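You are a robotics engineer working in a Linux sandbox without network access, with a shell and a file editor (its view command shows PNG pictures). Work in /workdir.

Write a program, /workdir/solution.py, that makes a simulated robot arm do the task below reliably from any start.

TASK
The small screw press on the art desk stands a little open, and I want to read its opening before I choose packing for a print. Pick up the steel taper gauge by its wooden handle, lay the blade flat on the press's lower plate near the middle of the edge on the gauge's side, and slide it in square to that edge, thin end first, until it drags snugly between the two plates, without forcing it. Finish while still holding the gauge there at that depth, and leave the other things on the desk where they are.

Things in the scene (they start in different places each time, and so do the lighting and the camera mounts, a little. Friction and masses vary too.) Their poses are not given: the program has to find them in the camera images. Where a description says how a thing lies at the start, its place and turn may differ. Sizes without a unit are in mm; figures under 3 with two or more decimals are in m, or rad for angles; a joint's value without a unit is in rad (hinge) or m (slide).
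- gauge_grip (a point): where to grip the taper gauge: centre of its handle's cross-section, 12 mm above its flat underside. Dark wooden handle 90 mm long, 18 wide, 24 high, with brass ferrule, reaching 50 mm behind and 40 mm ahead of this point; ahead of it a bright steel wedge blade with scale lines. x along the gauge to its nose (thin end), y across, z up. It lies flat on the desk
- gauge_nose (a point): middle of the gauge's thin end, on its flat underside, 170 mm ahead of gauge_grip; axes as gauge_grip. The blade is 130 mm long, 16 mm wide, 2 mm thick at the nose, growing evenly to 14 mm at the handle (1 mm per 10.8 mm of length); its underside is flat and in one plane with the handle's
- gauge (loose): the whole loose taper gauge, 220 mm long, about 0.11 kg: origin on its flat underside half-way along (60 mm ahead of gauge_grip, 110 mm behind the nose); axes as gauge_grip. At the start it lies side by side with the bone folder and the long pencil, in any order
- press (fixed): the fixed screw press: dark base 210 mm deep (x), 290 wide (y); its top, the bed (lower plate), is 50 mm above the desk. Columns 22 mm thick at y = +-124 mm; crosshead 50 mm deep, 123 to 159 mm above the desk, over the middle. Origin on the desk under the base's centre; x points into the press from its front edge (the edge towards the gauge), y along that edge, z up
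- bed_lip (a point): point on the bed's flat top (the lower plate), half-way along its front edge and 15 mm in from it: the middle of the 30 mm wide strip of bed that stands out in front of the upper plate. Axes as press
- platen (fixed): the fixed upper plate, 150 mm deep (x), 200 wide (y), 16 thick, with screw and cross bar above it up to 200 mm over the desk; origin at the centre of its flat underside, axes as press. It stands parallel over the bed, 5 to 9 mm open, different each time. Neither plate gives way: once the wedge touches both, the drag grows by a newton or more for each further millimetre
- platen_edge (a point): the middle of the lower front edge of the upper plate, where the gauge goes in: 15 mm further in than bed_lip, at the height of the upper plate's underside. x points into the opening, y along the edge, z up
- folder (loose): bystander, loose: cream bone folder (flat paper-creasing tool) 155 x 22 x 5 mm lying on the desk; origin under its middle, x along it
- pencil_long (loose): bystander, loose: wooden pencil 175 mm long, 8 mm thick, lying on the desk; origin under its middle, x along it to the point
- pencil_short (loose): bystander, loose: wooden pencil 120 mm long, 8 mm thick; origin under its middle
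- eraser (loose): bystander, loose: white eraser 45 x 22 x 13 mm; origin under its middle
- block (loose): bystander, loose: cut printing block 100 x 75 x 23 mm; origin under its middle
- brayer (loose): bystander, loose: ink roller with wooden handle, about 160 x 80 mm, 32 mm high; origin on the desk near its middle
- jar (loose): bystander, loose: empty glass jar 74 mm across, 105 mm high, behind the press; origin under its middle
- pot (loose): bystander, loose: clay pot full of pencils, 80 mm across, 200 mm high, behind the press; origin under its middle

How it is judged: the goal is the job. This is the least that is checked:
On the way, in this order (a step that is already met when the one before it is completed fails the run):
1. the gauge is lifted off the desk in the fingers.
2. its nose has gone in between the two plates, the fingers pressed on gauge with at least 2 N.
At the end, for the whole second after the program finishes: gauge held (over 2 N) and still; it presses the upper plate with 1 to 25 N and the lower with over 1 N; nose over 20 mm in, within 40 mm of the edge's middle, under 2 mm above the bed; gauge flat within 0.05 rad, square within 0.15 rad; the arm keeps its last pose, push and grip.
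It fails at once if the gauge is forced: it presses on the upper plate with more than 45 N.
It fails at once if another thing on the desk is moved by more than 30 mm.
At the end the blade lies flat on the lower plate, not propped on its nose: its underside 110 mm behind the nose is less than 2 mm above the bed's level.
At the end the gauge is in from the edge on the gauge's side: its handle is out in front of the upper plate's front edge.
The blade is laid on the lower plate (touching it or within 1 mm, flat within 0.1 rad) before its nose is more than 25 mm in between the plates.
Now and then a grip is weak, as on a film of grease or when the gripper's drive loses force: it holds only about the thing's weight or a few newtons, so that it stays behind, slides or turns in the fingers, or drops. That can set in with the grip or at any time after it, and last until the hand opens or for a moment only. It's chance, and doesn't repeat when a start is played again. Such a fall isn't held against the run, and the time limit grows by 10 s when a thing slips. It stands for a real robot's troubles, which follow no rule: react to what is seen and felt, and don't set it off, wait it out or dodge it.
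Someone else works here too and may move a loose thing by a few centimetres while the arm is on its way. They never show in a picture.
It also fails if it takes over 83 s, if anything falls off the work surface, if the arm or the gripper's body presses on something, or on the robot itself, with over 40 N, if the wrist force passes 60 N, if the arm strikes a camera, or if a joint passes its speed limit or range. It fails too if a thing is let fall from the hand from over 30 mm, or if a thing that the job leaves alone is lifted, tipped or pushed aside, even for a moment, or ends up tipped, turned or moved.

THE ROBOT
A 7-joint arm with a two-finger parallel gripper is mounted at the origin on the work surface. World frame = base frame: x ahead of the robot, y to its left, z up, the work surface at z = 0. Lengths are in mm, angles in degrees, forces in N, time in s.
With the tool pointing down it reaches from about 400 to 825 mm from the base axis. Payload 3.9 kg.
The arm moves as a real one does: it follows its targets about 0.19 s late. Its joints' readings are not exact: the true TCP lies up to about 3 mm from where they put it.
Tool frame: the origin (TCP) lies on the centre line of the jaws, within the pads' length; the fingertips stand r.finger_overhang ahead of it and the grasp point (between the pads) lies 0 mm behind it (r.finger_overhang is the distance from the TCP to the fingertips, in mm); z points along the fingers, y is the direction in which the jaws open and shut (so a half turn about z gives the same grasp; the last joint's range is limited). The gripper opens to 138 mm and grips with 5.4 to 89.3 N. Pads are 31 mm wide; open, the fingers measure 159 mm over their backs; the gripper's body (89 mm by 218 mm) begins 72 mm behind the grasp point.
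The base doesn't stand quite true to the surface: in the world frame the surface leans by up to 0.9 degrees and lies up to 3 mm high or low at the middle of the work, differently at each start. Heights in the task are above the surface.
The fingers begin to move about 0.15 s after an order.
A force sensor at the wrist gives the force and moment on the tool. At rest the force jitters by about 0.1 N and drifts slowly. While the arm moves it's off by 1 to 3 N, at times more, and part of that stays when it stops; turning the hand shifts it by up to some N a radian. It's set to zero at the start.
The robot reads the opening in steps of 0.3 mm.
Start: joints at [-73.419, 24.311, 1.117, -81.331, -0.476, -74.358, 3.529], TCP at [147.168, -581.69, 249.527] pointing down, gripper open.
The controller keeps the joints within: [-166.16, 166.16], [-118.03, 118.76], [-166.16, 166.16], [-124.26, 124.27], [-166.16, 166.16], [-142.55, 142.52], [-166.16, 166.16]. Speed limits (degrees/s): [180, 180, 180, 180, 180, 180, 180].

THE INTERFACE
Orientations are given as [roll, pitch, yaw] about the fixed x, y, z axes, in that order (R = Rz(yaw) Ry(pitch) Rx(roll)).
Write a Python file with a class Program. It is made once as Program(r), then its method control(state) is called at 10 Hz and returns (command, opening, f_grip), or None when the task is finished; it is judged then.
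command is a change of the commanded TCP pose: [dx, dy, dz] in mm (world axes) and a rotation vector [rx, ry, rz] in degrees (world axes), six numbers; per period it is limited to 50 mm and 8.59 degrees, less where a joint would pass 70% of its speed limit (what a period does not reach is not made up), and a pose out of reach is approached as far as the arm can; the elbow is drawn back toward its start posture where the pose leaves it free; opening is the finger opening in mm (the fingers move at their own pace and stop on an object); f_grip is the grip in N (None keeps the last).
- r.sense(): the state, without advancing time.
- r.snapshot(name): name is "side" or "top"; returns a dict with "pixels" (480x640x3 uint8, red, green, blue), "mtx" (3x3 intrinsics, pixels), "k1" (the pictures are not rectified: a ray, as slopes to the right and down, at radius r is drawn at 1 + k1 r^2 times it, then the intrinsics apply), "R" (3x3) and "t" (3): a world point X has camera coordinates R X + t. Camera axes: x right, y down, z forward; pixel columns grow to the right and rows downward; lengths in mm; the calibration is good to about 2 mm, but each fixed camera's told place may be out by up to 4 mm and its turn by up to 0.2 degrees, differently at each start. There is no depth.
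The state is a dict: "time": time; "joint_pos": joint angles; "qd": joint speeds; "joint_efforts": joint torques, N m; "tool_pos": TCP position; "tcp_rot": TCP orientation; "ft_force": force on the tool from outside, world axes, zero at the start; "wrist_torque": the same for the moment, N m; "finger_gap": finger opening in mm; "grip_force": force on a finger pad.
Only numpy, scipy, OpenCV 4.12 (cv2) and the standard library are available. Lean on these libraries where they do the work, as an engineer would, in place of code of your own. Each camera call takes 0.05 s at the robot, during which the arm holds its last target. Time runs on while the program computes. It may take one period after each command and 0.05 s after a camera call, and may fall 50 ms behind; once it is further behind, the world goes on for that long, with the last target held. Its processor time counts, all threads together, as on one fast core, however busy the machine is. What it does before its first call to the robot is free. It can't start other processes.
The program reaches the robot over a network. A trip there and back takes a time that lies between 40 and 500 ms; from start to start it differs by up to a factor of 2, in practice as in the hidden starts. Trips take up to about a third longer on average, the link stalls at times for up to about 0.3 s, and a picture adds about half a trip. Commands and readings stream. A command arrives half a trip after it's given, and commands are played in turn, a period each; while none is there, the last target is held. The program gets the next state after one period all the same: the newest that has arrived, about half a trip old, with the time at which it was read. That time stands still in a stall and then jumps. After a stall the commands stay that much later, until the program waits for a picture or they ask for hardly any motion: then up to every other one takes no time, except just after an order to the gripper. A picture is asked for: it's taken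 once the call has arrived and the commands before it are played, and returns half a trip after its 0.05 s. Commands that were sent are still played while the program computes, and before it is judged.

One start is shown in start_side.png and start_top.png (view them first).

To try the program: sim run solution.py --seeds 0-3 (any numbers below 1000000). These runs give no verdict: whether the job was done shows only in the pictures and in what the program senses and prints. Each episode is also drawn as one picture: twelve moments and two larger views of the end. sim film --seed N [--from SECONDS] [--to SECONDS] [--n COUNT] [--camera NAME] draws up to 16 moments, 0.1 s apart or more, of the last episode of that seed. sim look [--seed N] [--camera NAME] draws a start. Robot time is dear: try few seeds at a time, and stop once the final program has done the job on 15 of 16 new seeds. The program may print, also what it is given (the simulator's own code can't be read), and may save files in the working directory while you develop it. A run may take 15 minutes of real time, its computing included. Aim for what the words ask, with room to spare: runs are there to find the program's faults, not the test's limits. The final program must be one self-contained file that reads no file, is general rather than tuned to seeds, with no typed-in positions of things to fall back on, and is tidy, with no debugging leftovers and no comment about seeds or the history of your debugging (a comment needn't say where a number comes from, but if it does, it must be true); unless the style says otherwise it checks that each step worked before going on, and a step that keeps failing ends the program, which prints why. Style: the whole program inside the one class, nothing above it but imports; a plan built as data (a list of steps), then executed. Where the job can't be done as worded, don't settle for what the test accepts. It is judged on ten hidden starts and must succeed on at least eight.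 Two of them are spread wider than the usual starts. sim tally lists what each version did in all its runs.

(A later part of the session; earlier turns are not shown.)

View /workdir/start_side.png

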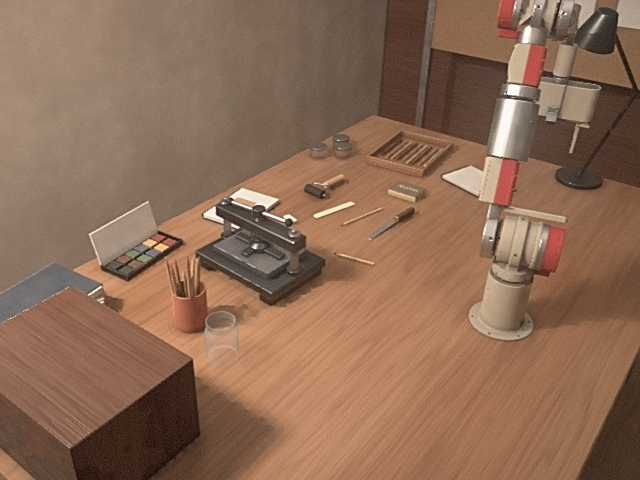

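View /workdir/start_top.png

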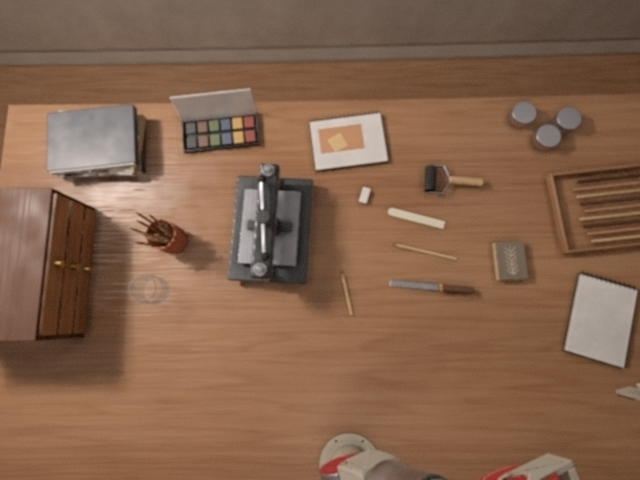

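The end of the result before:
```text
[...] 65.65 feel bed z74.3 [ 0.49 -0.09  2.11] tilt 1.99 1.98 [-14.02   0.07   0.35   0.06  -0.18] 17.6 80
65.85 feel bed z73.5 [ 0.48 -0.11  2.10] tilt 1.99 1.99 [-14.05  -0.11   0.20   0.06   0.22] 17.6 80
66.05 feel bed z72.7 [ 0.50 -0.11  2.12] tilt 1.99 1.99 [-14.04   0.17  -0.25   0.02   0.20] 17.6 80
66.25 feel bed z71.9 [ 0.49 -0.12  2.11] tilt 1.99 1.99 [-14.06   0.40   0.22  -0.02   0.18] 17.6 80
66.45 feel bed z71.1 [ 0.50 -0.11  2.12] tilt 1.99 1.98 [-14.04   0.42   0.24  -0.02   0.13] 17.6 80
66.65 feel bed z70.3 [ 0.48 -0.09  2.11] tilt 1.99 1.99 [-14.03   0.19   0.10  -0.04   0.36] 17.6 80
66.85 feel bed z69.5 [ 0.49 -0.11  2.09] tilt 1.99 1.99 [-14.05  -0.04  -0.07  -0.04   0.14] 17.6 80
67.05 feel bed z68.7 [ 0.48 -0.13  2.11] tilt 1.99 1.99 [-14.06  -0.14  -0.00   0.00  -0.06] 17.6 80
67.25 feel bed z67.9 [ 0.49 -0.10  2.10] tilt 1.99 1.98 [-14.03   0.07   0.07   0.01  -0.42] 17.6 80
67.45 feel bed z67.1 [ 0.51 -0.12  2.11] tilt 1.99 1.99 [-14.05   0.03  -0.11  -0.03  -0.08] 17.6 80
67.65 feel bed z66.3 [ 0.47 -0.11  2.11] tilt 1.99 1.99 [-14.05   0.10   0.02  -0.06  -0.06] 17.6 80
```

```bash
cd /workdir && python3 show.py 563_142 2 67.6 70 | cut -c1-130; python3 -c "
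import pickle
log,pics=pickle.load(open('log/563_142.pkl','rb'))
for t,c,s in pics: print(t,s['state']['time'],s['gauge'],s['press'],s['nose_reach'],s['grip_height'],s['desk_z'],s['target'],s['facing'])"; sim film --seed 203 --from 19 --to 40 --n 16 --camera side
```

View /workdir/m.png

```text
67.65 feel bed z66.3 [ 0.47 -0.11  2.11] tilt 1.99 1.99 [-14.05   0.10   0.02  -0.06  -0.06] 17.6 80
survey 0.65 None None None None None None 1
confirm 6.6333 [ 517.63305866 -234.39518593  259.9       ] [563.5        142.66666667  82.5       ] 158.0 None None [ 515.52865794 -246.20922409   65.         -100.1           0.        ] 1
survey 9.7833 [ 517.63305866 -234.39518593  259.9       ] [563.5        142.66666667  82.5       ] 158.0 None None [ 151.82326993 -577.77953411  245.82535832 -149.84872765    0.        ] 1
confirm 15.1833 [ 506.63305866 -214.79518593  259.9       ] [563.5        142.66666667  82.5       ] 158.0 None None [ 504.52865794 -226.60922409   65.         -100.1           0.        ] 1
lift 22.325 [ 506.63305866 -214.79518593  259.9       ] [563.5        142.66666667  82.5       ] 158.0 10.830116678547443 4.09950977992529 [ 504.52865794 -226.60922409   64.92962646 -100.1           0.        ] 1
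sight 28.2667 [ 506.63305866 -214.79518593  259.9       ] [563.5        142.66666667  82.5       ] 158.0 10.830116678547443 4.09950977992529 [ 5.23297933e+02 -1.62698351e+02  8.79296265e+01  8.25000000e+01
 -5.80512978e-03] 1
lift 56.6083 [ 530.68740895 -192.52724786   72.5       ] [563.5        142.66666667  82.5       ] 166.0 15.456538160721196 3.9358710533058794 [ 534.29587855 -181.08264445   69.39240921   72.5           0.        ] 1
sight 58.95 [ 530.68740895 -192.52724786   72.5       ] [563.5        142.66666667  82.5       ] 166.0 15.456538160721196 3.9358710533058794 [ 5.22253723e+02 -1.70629910e+02  9.23924092e+01  8.25000000e+01
 -1.16257277e-02] 1
picture: /workdir/pics/part_2_203.png
```

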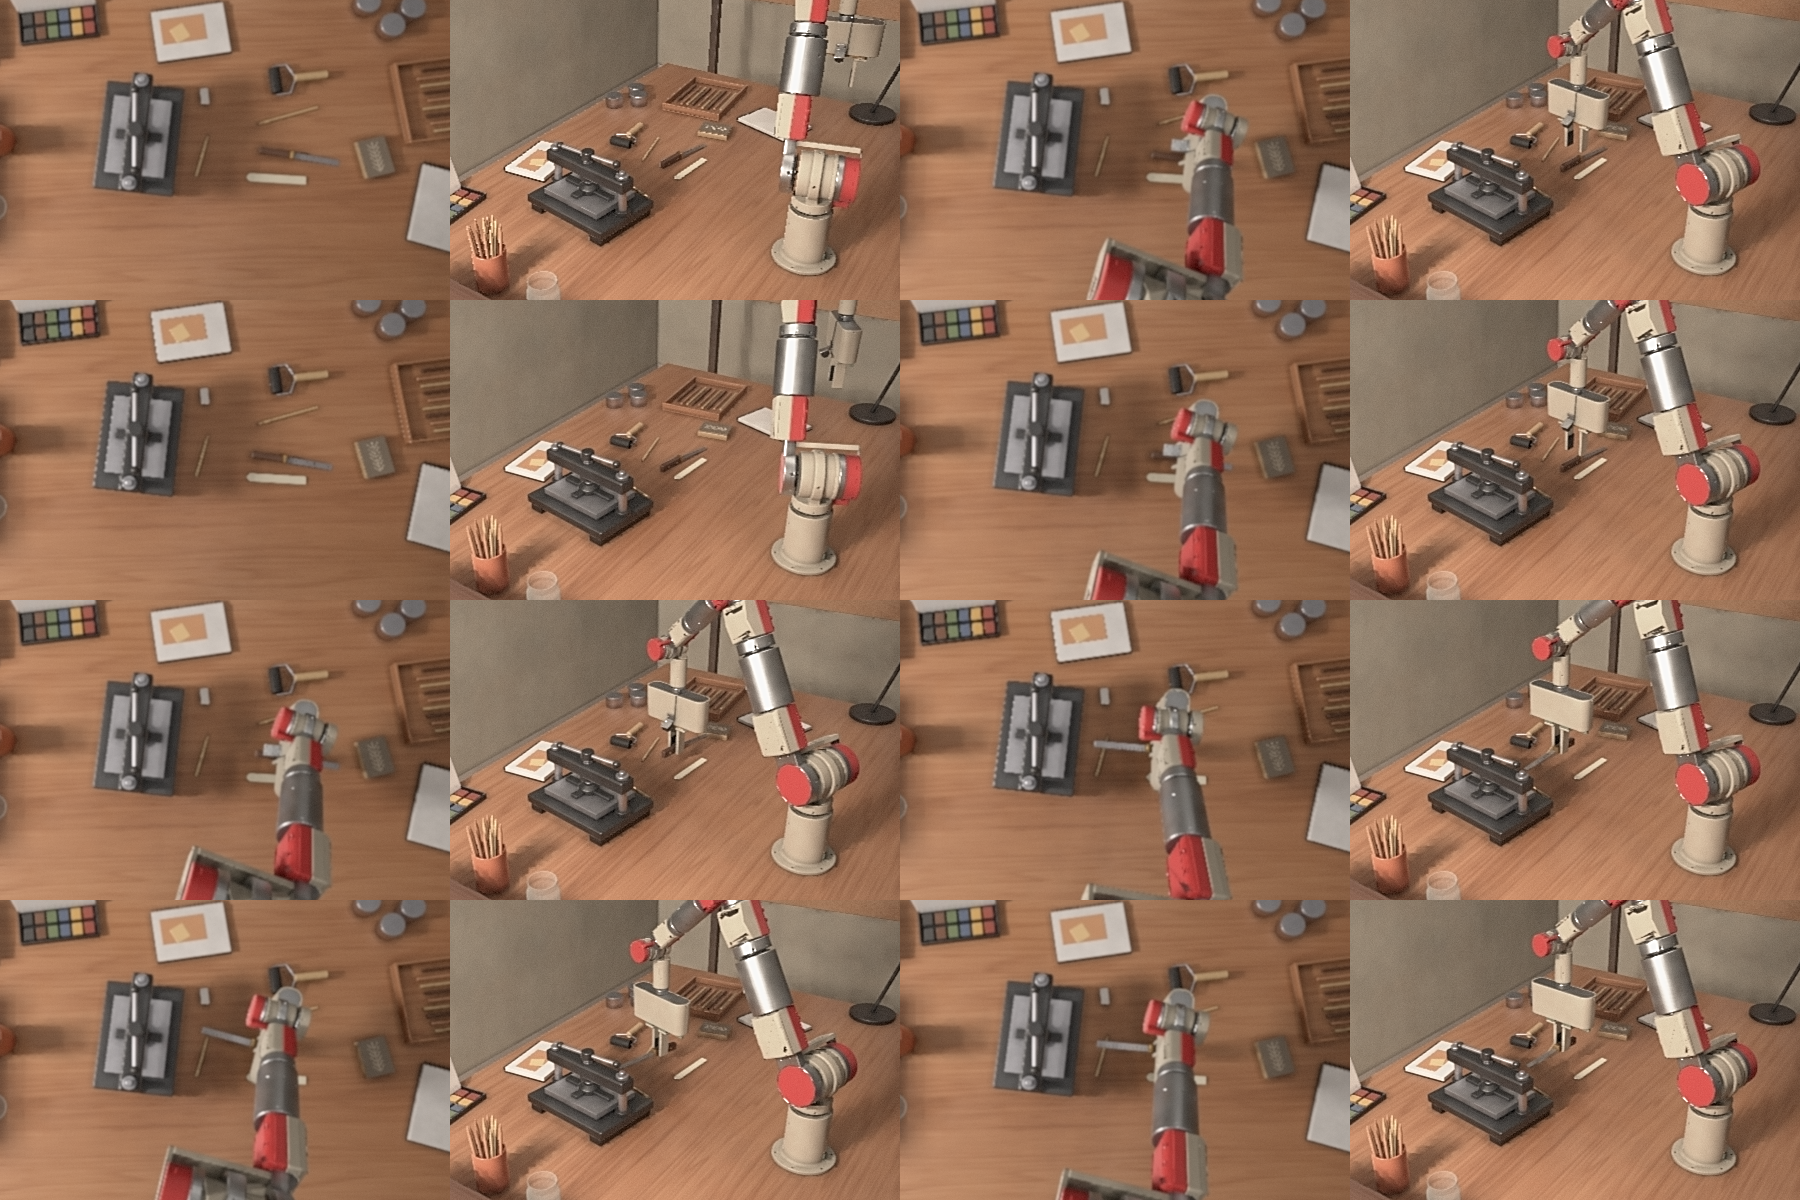

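View /workdir/pics/part_2_203.png

```bash
cd /workdir && cat > ov.py <<'E'
import pickle,sys,cv2,numpy as np
from solution import Program as P
log,pics=pickle.load(open(f'log/{sys.argv[1]}.pkl','rb'))
p=P.__new__(P); out=[]
for i in map(int,sys.argv[2:]):
  t,c,s=pics[i]; s2=pics[min(i+1,len(pics)-1)][2]
  row=[]
  for n in('top','side'):
    v=c[n]; K=5; im=cv2.resize(v['pixels'][...,::-1],None,fx=K,fy=K,interpolation=cv2.INTER_CUBIC)
    def poly(X,col):
        cv2.polylines(im,[np.round((P.project(v,X)+.5)*K-.5).astype(np.int32)],True,col,1)
    press=s2['press']
    poly(P.place(press,[(-105,-145,50),(105,-145,50),(105,145,50),(-105,145,50)])[0],(0,255,0))
    poly(P.place(press,[(-75,-100,73),(75,-100,73),(75,100,73),(-75,100,73)])[0],(0,255,255))
    tcp=s['state']['tool_pos']
    if s['grip_height']:
      h=s['target'][3]+(0 if s['facing']>0 else 180); z=tcp[2]-s['grip_height']
      poly(P.place(np.r_[tcp[:2],h],[(28,-8,z+14),(158,-8,z+2),(158,8,z+2),(28,8,z+14)])[0],(0,0,255))
    ctr=P.project(v,P.place(press,[(-100,0,50)])[0])[0]*K
    x,y=ctr.astype(int); row.append(im[y-350:y+350,x-450:x+450])
  out.append(np.hstack(row))
cv2.imwrite('m.png',np.vstack(out))
E
python3 ov.py 563_142 5 7
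```

View /workdir/m.png

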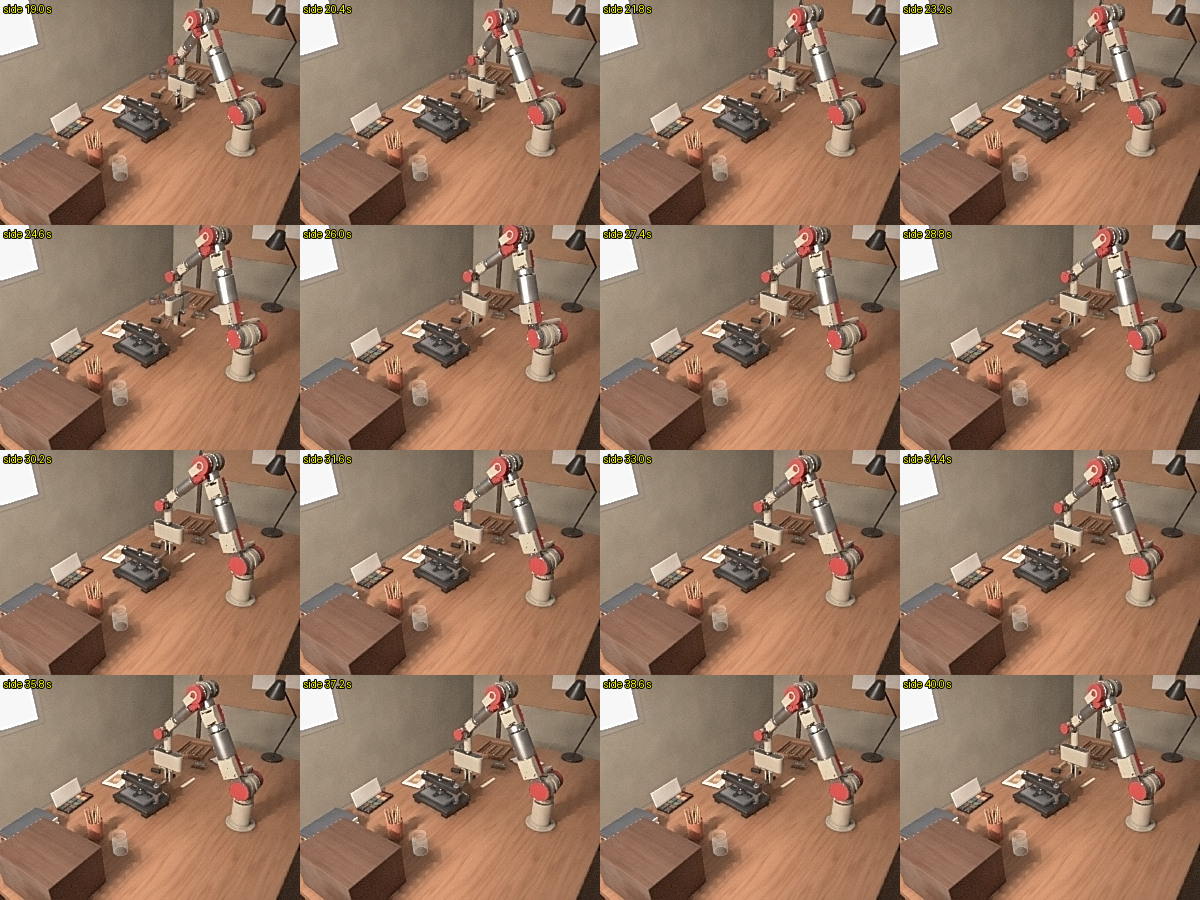

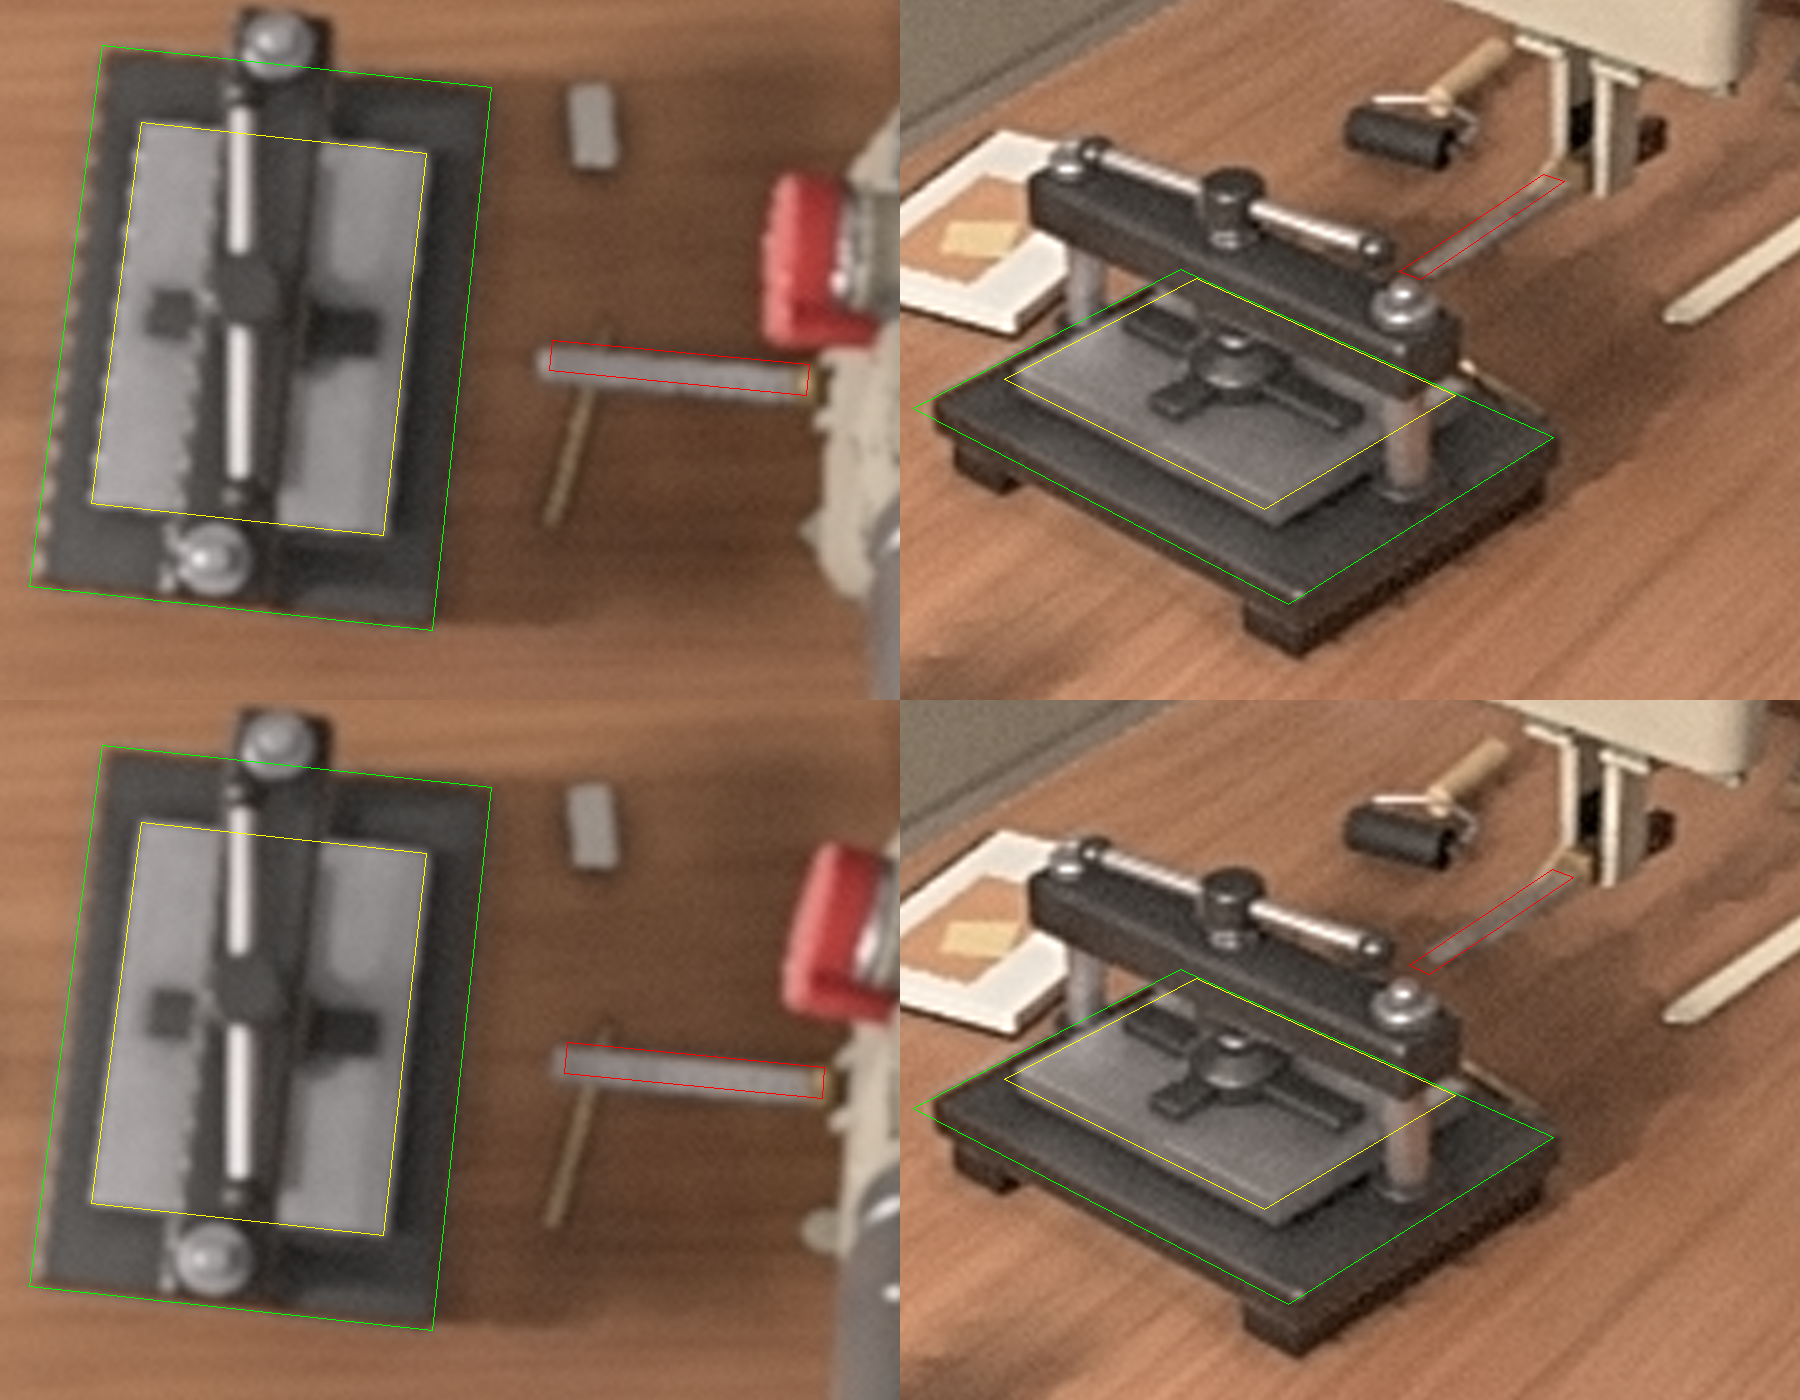

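```bash
cd /workdir && sim film --seed 203 --from 37.5 --to 67.5 --n 2 --camera top; cp pics/part_*_203.png /tmp/ ; ls -t pics | head -3; sim film --seed 203 --from 37.5 --to 67.5 --n 2 --camera side; sim film --help; python3 -c "
import cv2,glob
for f in glob.glob('pics/*203*'): print(f,cv2.imread(f).shape)"
```

```text
picture: /workdir/pics/part_3_203.png
part_3_203.png
part_2_203.png
film_45_207.png
picture: /workdir/pics/part_4_203.png
usage: sim film [-h] [--seed SEED] [--from START] [--to STOP] [--n N]
                [--camera CAMERA]

options:
  -h, --help       show this help message and exit
  --seed SEED
  --from START
  --to STOP
  --n N
  --camera CAMERA
pics/part_3_203.png (450, 1200, 3)
pics/part_4_203.png (450, 1200, 3)
pics/part_2_203.png (900, 1200, 3)
pics/film_45_203.png (1125, 1200, 3)
```

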